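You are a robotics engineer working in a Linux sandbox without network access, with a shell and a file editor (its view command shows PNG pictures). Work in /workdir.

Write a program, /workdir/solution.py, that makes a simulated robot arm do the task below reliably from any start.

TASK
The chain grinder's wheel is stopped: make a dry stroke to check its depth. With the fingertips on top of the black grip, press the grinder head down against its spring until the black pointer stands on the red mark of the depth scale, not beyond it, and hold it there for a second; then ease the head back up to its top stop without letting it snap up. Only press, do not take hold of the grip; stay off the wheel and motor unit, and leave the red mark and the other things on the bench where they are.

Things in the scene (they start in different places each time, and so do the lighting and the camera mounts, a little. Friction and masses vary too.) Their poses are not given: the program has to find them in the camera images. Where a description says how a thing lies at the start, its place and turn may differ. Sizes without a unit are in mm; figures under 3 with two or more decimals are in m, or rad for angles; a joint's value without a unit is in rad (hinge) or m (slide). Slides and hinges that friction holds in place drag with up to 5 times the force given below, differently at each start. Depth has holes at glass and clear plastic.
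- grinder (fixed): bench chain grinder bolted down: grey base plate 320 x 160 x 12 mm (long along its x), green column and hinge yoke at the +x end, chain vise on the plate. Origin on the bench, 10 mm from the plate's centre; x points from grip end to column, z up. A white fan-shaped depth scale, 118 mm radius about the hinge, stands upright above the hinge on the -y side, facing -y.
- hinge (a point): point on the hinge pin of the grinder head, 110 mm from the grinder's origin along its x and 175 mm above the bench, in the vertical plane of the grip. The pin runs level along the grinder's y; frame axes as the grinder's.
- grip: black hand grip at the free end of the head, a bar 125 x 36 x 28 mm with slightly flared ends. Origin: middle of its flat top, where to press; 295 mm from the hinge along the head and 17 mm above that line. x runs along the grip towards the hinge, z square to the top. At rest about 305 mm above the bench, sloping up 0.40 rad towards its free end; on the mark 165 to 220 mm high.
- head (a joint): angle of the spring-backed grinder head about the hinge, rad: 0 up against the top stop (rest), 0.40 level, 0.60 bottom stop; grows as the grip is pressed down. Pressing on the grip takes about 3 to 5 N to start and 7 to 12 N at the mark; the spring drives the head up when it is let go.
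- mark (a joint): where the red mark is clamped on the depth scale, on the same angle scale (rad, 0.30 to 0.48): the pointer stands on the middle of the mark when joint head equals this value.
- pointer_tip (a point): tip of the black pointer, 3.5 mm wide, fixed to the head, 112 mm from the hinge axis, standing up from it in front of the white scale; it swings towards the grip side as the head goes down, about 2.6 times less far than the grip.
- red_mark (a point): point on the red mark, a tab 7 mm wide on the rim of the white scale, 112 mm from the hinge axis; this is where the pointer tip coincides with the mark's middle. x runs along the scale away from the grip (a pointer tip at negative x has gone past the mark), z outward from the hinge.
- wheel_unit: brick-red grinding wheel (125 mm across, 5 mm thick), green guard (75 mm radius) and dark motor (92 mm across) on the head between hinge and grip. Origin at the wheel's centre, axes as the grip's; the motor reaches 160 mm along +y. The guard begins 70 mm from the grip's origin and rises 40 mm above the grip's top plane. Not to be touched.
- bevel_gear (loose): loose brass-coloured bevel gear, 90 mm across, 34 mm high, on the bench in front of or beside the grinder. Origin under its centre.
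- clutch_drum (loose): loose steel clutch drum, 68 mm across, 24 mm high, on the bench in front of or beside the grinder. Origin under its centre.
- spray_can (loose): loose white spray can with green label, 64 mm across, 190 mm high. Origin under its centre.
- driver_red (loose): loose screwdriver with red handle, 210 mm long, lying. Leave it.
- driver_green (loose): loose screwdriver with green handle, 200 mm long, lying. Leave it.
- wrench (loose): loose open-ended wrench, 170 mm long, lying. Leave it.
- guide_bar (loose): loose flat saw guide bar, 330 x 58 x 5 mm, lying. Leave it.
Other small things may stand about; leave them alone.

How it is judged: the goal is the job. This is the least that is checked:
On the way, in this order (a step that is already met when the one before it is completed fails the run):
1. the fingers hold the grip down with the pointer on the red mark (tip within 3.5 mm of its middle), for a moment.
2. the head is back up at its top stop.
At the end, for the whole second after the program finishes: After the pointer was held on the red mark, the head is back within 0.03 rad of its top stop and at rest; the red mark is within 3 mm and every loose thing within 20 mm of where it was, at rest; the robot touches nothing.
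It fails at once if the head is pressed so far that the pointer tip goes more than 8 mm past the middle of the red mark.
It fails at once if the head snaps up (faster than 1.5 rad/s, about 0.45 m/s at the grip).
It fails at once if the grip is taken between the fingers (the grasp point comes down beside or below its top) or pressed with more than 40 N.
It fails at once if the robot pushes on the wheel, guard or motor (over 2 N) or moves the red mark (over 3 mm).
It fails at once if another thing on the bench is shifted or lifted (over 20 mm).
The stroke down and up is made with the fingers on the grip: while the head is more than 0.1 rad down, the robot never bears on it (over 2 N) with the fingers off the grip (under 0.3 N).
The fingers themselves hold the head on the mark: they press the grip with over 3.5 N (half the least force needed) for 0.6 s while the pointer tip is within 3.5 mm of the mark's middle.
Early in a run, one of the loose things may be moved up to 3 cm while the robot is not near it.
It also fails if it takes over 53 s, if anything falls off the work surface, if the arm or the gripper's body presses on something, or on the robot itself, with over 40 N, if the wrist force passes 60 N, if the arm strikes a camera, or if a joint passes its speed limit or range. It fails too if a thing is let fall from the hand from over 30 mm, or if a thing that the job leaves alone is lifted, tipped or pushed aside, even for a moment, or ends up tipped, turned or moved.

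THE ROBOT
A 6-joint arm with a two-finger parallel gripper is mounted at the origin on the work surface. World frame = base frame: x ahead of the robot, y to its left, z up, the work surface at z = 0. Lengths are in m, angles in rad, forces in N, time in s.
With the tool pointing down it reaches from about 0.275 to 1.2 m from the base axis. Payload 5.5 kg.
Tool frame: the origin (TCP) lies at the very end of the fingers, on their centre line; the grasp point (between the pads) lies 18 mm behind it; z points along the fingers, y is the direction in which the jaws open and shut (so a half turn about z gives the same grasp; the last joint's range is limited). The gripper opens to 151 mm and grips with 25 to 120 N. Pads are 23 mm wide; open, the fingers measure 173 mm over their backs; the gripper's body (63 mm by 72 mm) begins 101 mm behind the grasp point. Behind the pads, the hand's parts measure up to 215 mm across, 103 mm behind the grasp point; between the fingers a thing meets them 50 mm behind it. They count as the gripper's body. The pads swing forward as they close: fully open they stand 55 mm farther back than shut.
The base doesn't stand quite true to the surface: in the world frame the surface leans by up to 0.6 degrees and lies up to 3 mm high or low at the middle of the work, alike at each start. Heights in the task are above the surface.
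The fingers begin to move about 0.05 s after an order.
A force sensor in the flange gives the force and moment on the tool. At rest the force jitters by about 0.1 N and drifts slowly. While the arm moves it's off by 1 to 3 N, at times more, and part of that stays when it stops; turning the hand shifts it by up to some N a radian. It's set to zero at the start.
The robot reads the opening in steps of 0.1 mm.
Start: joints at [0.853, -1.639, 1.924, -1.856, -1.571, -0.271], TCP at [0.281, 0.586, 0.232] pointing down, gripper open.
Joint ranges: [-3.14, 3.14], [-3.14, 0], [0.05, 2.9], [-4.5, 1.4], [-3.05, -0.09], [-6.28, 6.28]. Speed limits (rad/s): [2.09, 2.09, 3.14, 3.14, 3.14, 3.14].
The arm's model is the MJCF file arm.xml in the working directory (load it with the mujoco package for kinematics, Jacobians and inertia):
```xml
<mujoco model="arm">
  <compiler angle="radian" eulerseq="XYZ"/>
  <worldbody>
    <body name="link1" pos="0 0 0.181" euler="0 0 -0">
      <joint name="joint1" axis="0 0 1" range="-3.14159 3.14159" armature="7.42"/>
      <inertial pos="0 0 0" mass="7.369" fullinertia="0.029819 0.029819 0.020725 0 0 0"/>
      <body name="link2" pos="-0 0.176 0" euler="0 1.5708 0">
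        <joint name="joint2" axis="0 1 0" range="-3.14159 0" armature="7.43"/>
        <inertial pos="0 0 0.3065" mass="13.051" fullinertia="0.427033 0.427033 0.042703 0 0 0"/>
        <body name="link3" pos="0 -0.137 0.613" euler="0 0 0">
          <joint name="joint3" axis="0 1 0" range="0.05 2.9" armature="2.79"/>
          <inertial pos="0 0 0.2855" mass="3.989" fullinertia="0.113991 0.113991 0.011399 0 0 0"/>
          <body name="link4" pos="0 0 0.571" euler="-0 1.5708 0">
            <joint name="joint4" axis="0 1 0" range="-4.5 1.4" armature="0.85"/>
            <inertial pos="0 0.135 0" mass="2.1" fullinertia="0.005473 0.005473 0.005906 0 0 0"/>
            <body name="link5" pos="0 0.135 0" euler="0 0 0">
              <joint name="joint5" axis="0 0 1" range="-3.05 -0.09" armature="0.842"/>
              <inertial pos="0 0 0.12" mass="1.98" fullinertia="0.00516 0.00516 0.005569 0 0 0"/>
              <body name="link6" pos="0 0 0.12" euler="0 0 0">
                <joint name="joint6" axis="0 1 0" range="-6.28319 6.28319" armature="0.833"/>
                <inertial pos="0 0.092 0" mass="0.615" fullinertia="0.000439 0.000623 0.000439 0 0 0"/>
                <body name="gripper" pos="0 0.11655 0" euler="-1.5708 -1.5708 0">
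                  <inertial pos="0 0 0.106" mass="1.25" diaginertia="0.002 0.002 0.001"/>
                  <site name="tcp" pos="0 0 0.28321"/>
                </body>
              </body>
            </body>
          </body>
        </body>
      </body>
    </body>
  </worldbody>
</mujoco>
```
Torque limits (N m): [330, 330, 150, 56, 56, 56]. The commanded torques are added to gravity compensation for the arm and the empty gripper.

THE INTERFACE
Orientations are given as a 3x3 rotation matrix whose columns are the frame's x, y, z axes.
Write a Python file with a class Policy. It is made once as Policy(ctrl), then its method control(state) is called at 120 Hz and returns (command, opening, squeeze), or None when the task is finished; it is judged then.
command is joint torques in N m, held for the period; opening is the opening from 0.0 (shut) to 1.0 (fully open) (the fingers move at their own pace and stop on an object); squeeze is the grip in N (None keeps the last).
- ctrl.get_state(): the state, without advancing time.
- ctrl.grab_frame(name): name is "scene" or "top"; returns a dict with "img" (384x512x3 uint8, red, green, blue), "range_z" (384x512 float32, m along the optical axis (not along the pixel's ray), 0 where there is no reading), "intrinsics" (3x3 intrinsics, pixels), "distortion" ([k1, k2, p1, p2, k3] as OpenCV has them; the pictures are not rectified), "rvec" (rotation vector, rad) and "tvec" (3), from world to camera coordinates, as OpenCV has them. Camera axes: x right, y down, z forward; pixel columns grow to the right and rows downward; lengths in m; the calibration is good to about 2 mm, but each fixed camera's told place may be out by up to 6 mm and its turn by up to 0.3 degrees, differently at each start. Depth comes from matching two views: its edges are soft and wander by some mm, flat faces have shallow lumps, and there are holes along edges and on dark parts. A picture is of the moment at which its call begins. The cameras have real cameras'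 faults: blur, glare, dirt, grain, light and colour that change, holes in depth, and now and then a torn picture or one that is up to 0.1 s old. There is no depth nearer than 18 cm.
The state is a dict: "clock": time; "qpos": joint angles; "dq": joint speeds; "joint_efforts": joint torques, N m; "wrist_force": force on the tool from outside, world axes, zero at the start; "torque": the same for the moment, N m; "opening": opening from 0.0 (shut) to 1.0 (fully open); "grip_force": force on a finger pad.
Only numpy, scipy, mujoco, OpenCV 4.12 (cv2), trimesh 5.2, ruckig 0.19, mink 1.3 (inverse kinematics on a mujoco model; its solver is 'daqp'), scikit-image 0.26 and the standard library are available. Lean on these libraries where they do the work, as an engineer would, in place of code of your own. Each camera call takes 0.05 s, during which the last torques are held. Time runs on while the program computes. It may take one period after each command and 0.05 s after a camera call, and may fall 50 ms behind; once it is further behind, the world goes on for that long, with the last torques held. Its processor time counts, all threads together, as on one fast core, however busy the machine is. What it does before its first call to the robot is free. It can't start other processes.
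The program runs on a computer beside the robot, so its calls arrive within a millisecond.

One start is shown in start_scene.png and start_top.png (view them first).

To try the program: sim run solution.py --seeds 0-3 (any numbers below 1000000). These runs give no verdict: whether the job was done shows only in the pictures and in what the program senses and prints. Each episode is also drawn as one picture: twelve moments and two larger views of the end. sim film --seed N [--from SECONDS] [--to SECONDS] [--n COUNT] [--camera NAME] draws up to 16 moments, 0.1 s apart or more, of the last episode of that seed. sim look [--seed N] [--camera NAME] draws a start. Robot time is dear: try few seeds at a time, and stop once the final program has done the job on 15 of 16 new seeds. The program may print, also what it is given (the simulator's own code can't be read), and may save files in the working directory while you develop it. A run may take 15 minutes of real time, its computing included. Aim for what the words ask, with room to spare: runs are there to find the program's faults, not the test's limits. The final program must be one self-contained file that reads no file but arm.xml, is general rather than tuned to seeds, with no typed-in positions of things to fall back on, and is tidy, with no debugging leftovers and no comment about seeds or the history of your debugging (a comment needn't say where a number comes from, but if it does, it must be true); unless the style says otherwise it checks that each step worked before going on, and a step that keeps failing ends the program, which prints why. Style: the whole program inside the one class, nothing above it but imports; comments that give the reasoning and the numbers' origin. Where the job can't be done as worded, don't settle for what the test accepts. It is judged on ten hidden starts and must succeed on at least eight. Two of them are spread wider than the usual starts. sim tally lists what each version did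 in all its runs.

View /workdir/start_scene.png

View /workdir/start_top.png

```bash
cd /workdir; ls -la; cat arm.xml; sim --help; sim run --help; sim look --help; sim film --help; nproc
```

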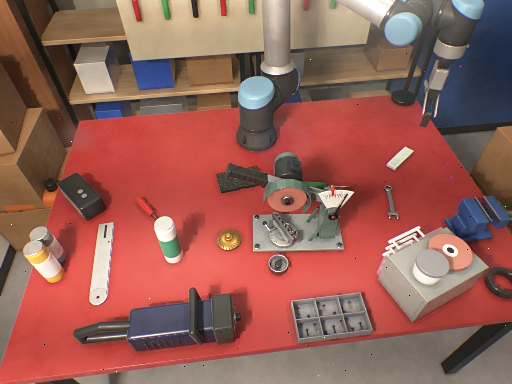

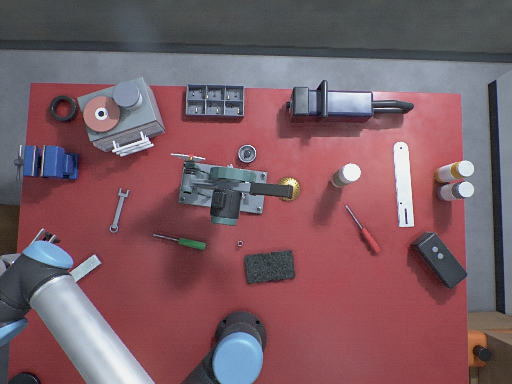

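```text
total 596
drwxr-xr-x  3 agent agent   4096 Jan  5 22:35 .
drwxr-xr-x 23 root  root    4096 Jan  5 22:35 ..
-rw-r--r--  1 agent agent   1917 Jan  1  1970 arm.xml
drwxr-xr-x  2 agent agent   4096 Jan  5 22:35 pics
-rw-r--r--  1 agent agent 280364 Jan  1  1970 start_scene.png
-rw-r--r--  1 agent agent 308906 Jan  1  1970 start_top.png
<mujoco model="arm">
  <compiler angle="radian" eulerseq="XYZ"/>
  <worldbody>
    <body name="link1" pos="0 0 0.181" euler="0 0 -0">
      <joint name="joint1" axis="0 0 1" range="-3.14159 3.14159" armature="7.42"/>
      <inertial pos="0 0 0" mass="7.369" fullinertia="0.029819 0.029819 0.020725 0 0 0"/>
      <body name="link2" pos="-0 0.176 0" euler="0 1.5708 0">
        <joint name="joint2" axis="0 1 0" range="-3.14159 0" armature="7.43"/>
        <inertial pos="0 0 0.3065" mass="13.051" fullinertia="0.427033 0.427033 0.042703 0 0 0"/>
        <body name="link3" pos="0 -0.137 0.613" euler="0 0 0">
          <joint name="joint3" axis="0 1 0" range="0.05 2.9" armature="2.79"/>
          <inertial pos="0 0 0.2855" mass="3.989" fullinertia="0.113991 0.113991 0.011399 0 0 0"/>
          <body name="link4" pos="0 0 0.571" euler="-0 1.5708 0">
            <joint name="joint4" axis="0 1 0" range="-4.5 1.4" armature="0.85"/>
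            <inertial pos="0 0.135 0" mass="2.1" fullinertia="0.005473 0.005473 0.005906 0 0 0"/>
            <body name="link5" pos="0 0.135 0" euler="0 0 0">
              <joint name="joint5" axis="0 0 1" range="-3.05 -0.09" armature="0.842"/>
              <inertial pos="0 0 0.12" mass="1.98" fullinertia="0.00516 0.00516 0.005569 0 0 0"/>
              <body name="link6" pos="0 0 0.12" euler="0 0 0">
                <joint name="joint6" axis="0 1 0" range="-6.28319 6.28319" armature="0.833"/>
                <inertial pos="0 0.092 0" mass="0.615" fullinertia="0.000439 0.000623 0.000439 0 0 0"/>
                <body name="gripper" pos="0 0.11655 0" euler="-1.5708 -1.5708 0">
                  <inertial pos="0 0 0.106" mass="1.25" diaginertia="0.002 0.002 0.001"/>
                  <site name="tcp" pos="0 0 0.28321"/>
                </body>
              </body>
            </body>
          </body>
        </body>
      </body>
    </body>
  </worldbody>
</mujoco>usage: sim [-h] {run,look,film,tally} ...

positional arguments:
  {run,look,film,tally}

options:
  -h, --help            show this help message and exit
usage: sim run [-h] [--seeds SEEDS] [--film] program

positional arguments:
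  program

options:
  -h, --help     show this help message and exit
  --seeds SEEDS
  --film
usage: sim look [-h] [--seed SEED] [--camera CAMERA]

options:
  -h, --help       show this help message and exit
  --seed SEED
  --camera CAMERA
usage: sim film [-h] [--seed SEED] [--from START] [--to STOP] [--n N]
                [--camera CAMERA]

options:
  -h, --help       show this help message and exit
  --seed SEED
  --from START
  --to STOP
  --n N
  --camera CAMERA
4
```

```bash
cd /workdir; mkdir -p data; cat > grab.py <<'E'
import numpy as np, pickle, os, time
class Policy:
    def __init__(s, ctrl):
        s.c=ctrl
    def control(s, st):
        fr={'scene':[], 'top':[]}
        for i in range(8):
            for n in fr: fr[n].append(s.c.grab_frame(n))
        k=len([f for f in os.listdir('data') if f.startswith('g')])
        import hashlib
        h=hashlib.md5(np.asarray(fr['scene'][0]['tvec']).tobytes()).hexdigest()[:5]
        pickle.dump(fr,open(f'data/g{h}.pkl','wb'))
        print(h, st, s.c.get_state())
        return None
E
sim run grab.py --seeds 0-7; ls data pics
```

```text
seed 0: ran (2.1 s)
  peaks (forces smoothed over 0.04 s; joint_speed as a share of its limit): {'wrist_N': 0.49, 'joint_speed': 0.0}
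  printed:
    74ec3 {'clock': 0.0, 'qpos': array([ 0.85297742, -1.63833947,  1.92519144, -1.85598488, -1.57080095,
           -0.27105084]), 'dq': array([ 8.72544712e-04, -5.00834897e-04, -1.74898498e-03, -7.38671273e-04,
           -1.43550741e-03, -5.69277977e-05]), 'joint_efforts': array([ 3.51020026e-01, -4.07864729e+01, -4.71121396e+01, -4.52106741e+00,
            1.35105214e-02,  4.92184749e-03]), 'wrist_force': array([0., 0., 0.]), 'torque': array([-4.09593247e-05, -5.76310784e-04,  3.48616387e-04]), 'grip_force': 0.0, 'opening': 1.0001458885941645} {'clock': 0.8, 'qpos': array([ 0.85301323, -1.63827391,  1.9250921 , -1.85605891, -1.57069552,
           -0.27098298]), 'dq': array([ 0.00076564,  0.00122821,  0.00093599,  0.00030408,  0.00114754,
           -0.00096247]), 'joint_efforts': array([ 3.47274155e-01, -4.07925303e+01, -4.71136906e+01, -4.51708228e+00,
            1.87503571e-02,  1.14342648e-02]), 'wrist_force': array([-0.24340349,  0.05424207,  0.39271062]), 'torque': array([-0.00778103,  0.00804898, -0.00024633]), 'grip_force': 0.0, 'opening': 1.0001458885941645}
seed 1: ran (2.1 s)
  peaks (forces smoothed over 0.04 s; joint_speed as a share of its limit): {'wrist_N': 0.49, 'joint_speed': 0.0}
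  printed:
    54765 {'clock': 0.0, 'qpos': array([ 0.85300111, -1.63831777,  1.92515841, -1.85600846, -1.57079426,
           -0.27098819]), 'dq': array([-3.18859023e-04,  3.39021644e-04, -1.49487910e-03, -9.33333243e-05,
            1.87979729e-03,  1.44635011e-03]), 'joint_efforts': array([ 3.53666228e-01, -4.08024745e+01, -4.71061001e+01, -4.51925522e+00,
            2.69949788e-02,  1.14043191e-02]), 'wrist_force': array([0., 0., 0.]), 'torque': array([0.00667977, 0.00445292, 0.00251701]), 'grip_force': 0.0, 'opening': 1.0001458885941645} {'clock': 0.8, 'qpos': array([ 0.85298822, -1.6382372 ,  1.92511484, -1.85607388, -1.57071436,
           -0.27102052]), 'dq': array([ 0.00040262, -0.00077809, -0.00040245, -0.00157744, -0.00261752,
            0.00144663]), 'joint_efforts': array([ 3.48292062e-01, -4.08225961e+01, -4.71173619e+01, -4.49401646e+00,
            3.31698406e-02, -1.16965366e-02]), 'wrist_force': array([0.07994916, 0.03735758, 0.00046381]), 'torque': array([-0.00459879, -0.00330772,  0.00298276]), 'grip_force': 0.0, 'opening': 1.0001458885941645}
seed 2: ran (2.1 s)
  peaks (forces smoothed over 0.04 s; joint_speed as a share of its limit): {'wrist_N': 0.49, 'joint_speed': 0.0}
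  printed:
    7f08f {'clock': 0.0, 'qpos': array([ 0.85303299, -1.63831696,  1.92517365, -1.85598709, -1.57082003,
           -0.27096919]), 'dq': array([-0.00053371, -0.00073665,  0.00107194,  0.00059999,  0.00104499,
           -0.00132376]), 'joint_efforts': array([ 3.51063863e-01, -4.08132309e+01, -4.71126165e+01, -4.52131068e+00,
            1.46177762e-02, -8.74927286e-03]), 'wrist_force': array([0., 0., 0.]), 'torque': array([-0.00010254,  0.00097042,  0.00073179]), 'grip_force': 0.0, 'opening': 1.0001458885941645} {'clock': 0.8, 'qpos': array([ 0.85299467, -1.63825005,  1.92509277, -1.85603836, -1.57070364,
           -0.2710016 ]), 'dq': array([-0.00105646, -0.00167048, -0.00078044,  0.00010454, -0.00019276,
            0.00033888]), 'joint_efforts': array([ 3.59298203e-01, -4.08155902e+01, -4.70988466e+01, -4.50894281e+00,
            1.18169280e-02,  1.44053684e-02]), 'wrist_force': array([-0.21629246, -0.01920779,  0.14550331]), 'torque': array([-0.00338461,  0.00317825, -0.00390949]), 'grip_force': 0.0, 'opening': 1.0001458885941645}
seed 3: ran (2.1 s)
  peaks (forces smoothed over 0.04 s; joint_speed as a share of its limit): {'wrist_N': 0.49, 'joint_speed': 0.0}
  printed:
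    c6aa1 {'clock': 0.0, 'qpos': array([ 0.85301002, -1.63832122,  1.92514999, -1.85598978, -1.57076239,
           -0.27100067]), 'dq': array([-0.00081744,  0.00089613,  0.00016489,  0.00094294, -0.0003393 ,
           -0.00091917]), 'joint_efforts': array([ 3.40850599e-01, -4.08313028e+01, -4.71153656e+01, -4.50762044e+00,
            2.03761051e-02, -1.70918478e-03]), 'wrist_force': array([0., 0., 0.]), 'torque': array([-0.00525861,  0.00082364,  0.00400877]), 'grip_force': 0.0, 'opening': 1.0001458885941645} {'clock': 0.8, 'qpos': array([ 0.85300616, -1.63825023,  1.92511039, -1.85606016, -1.57067976,
           -0.27100411]), 'dq': array([-0.00059717, -0.00123148, -0.00106496, -0.00182571,  0.00046816,
           -0.00098608]), 'joint_efforts': array([ 3.63441507e-01, -4.08265719e+01, -4.71098861e+01, -4.51193179e+00,
            1.71739556e-03, -3.89646174e-03]), 'wrist_force': array([ 0.12983964, -0.18657025, -0.09424877]), 'torque': array([-0.00657751, -0.00348603, -0.00789702]), 'grip_force': 0.0, 'opening': 1.0001458885941645}
seed 4: ran (2.1 s)
  peaks (forces smoothed over 0.04 s; joint_speed as a share of its limit): {'wrist_N': 0.49, 'joint_speed': 0.0}
  printed:
    bb973 {'clock': 0.0, 'qpos': array([ 0.85300669, -1.63831677,  1.92516696, -1.85597079, -1.57078932,
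           -0.27100229]), 'dq': array([-0.00017729,  0.00044329, -0.00051371, -0.00079066, -0.00079414,
            0.0003529 ]), 'joint_efforts': array([ 3.48935755e-01, -4.08226989e+01, -4.71154203e+01, -4.51647155e+00,
            3.70473796e-03, -6.63684412e-03]), 'wrist_force': array([0., 0., 0.]), 'torque': array([ 0.00093284, -0.00174471,  0.00816441]), 'grip_force': 0.0, 'opening': 1.0001458885941645} {'clock': 0.8, 'qpos': array([ 0.8529913 , -1.63824294,  1.92512652, -1.85605884, -1.57068126,
           -0.27098045]), 'dq': array([ 0.00037669, -0.00057535,  0.00048936, -0.00092921, -0.00012009,
           -0.00122428]), 'joint_efforts': array([ 3.51782707e-01, -4.08306728e+01, -4.70874362e+01, -4.48994812e+00,
            3.09151323e-02, -1.37918862e-02]), 'wrist_force': array([ 0.0983421 , -0.26704847,  0.22359601]), 'torque': array([-0.00318148, -0.00424325, -0.00079896]), 'grip_force': 0.0, 'opening': 1.0001458885941645}
seed 5: ran (2.1 s)
  peaks (forces smoothed over 0.04 s; joint_speed as a share of its limit): {'wrist_N': 0.49, 'joint_speed': 0.0}
  printed:
    b96a7 {'clock': 0.0, 'qpos': array([ 0.8530118 , -1.63834188,  1.9251608 , -1.8560259 , -1.57078482,
           -0.27103205]), 'dq': array([ 4.79164069e-04,  1.85359032e-03, -8.63605090e-04, -1.55934811e-03,
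            5.32039105e-04, -8.40163854e-05]), 'joint_efforts': array([ 3.50142779e-01, -4.08450639e+01, -4.71276427e+01, -4.51084721e+00,
            4.29592747e-04,  5.72187721e-03]), 'wrist_force': array([0., 0., 0.]), 'torque': array([-0.00785735, -0.00276352, -0.00067034]), 'grip_force': 0.0, 'opening': 1.0001458885941645} {'clock': 0.8, 'qpos': array([ 0.85302564, -1.63824936,  1.92512785, -1.85605183, -1.5707034 ,
           -0.27102435]), 'dq': array([ 0.00102212,  0.00027627,  0.00034807, -0.00087014,  0.00154416,
            0.00147906]), 'joint_efforts': array([ 3.42398835e-01, -4.08380332e+01, -4.71133609e+01, -4.48627957e+00,
            1.71326759e-02,  9.97135888e-03]), 'wrist_force': array([-0.04129866, -0.05183009,  0.05781741]), 'torque': array([-0.0029031 , -0.00031494,  0.00435639]), 'grip_force': 0.0, 'opening': 1.0001458885941645}
seed 6: ran (2.1 s)
  peaks (forces smoothed over 0.04 s; joint_speed as a share of its limit): {'wrist_N': 0.49, 'joint_speed': 0.0}
  printed:
    32469 {'clock': 0.0, 'qpos': array([ 0.8529753 , -1.63834577,  1.92515995, -1.85599994, -1.5708279 ,
           -0.27097328]), 'dq': array([-0.00092037,  0.00152072,  0.00010326, -0.0009267 , -0.0005509 ,
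            0.00048143]), 'joint_efforts': array([ 3.45141242e-01, -4.08239868e+01, -4.71134239e+01, -4.50503607e+00,
            2.62962215e-02,  5.49731903e-03]), 'wrist_force': array([0., 0., 0.]), 'torque': array([ 0.00097185, -0.00525827,  0.00362577]), 'grip_force': 0.0, 'opening': 1.0001458885941645} {'clock': 0.8, 'qpos': array([ 0.85299363, -1.63827331,  1.92508339, -1.85605858, -1.57069557,
           -0.27098838]), 'dq': array([-0.00165955,  0.00076201,  0.0003799 , -0.00223769,  0.0009059 ,
           -0.00030496]), 'joint_efforts': array([ 3.33412420e-01, -4.08135721e+01, -4.71097036e+01, -4.50062220e+00,
            7.86602949e-03,  5.95445073e-03]), 'wrist_force': array([-0.34666776, -0.22160454,  0.11221488]), 'torque': array([-0.00955903,  0.00868232,  0.00051918]), 'grip_force': 0.0, 'opening': 1.0001458885941645}
seed 7: ran (2.1 s)
  peaks (forces smoothed over 0.04 s; joint_speed as a share of its limit): {'wrist_N': 0.49, 'joint_speed': 0.0}
  printed:
    c4d54 {'clock': 0.0, 'qpos': array([ 0.85298397, -1.63831596,  1.9251549 , -1.85603499, -1.57078913,
           -0.27102438]), 'dq': array([-6.76010056e-04,  1.00395313e-04,  6.73706817e-05,  1.33529173e-04,
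            1.42963595e-03, -1.05281195e-03]), 'joint_efforts': array([ 3.48618898e-01, -4.08102288e+01, -4.71233146e+01, -4.49339864e+00,
            5.26757226e-03, -1.69294193e-02]), 'wrist_force': array([0., 0., 0.]), 'torque': array([ 0.00619647, -0.00215983, -0.00572123]), 'grip_force': 0.0, 'opening': 1.0001458885941645} {'clock': 0.8, 'qpos': array([ 0.85299084, -1.63825156,  1.92509412, -1.85608301, -1.57072281,
           -0.27101451]), 'dq': array([ 1.21353728e-03,  7.15409343e-05, -1.84330494e-03, -6.32232794e-05,
            8.06058207e-05, -1.89708625e-04]), 'joint_efforts': array([ 3.54445480e-01, -4.08213265e+01, -4.71139736e+01, -4.49408627e+00,
            3.33381292e-02,  1.93065578e-03]), 'wrist_force': array([ 0.00065515, -0.06631636, -0.24734781]), 'torque': array([-0.00214509,  0.00556386, -0.00049417]), 'grip_force': 0.0, 'opening': 1.0001458885941645}
8 run
data:
g32469.pkl
g54765.pkl
g74ec3.pkl
g7f08f.pkl
gb96a7.pkl
gbb973.pkl
gc4d54.pkl
gc6aa1.pkl

pics:
```

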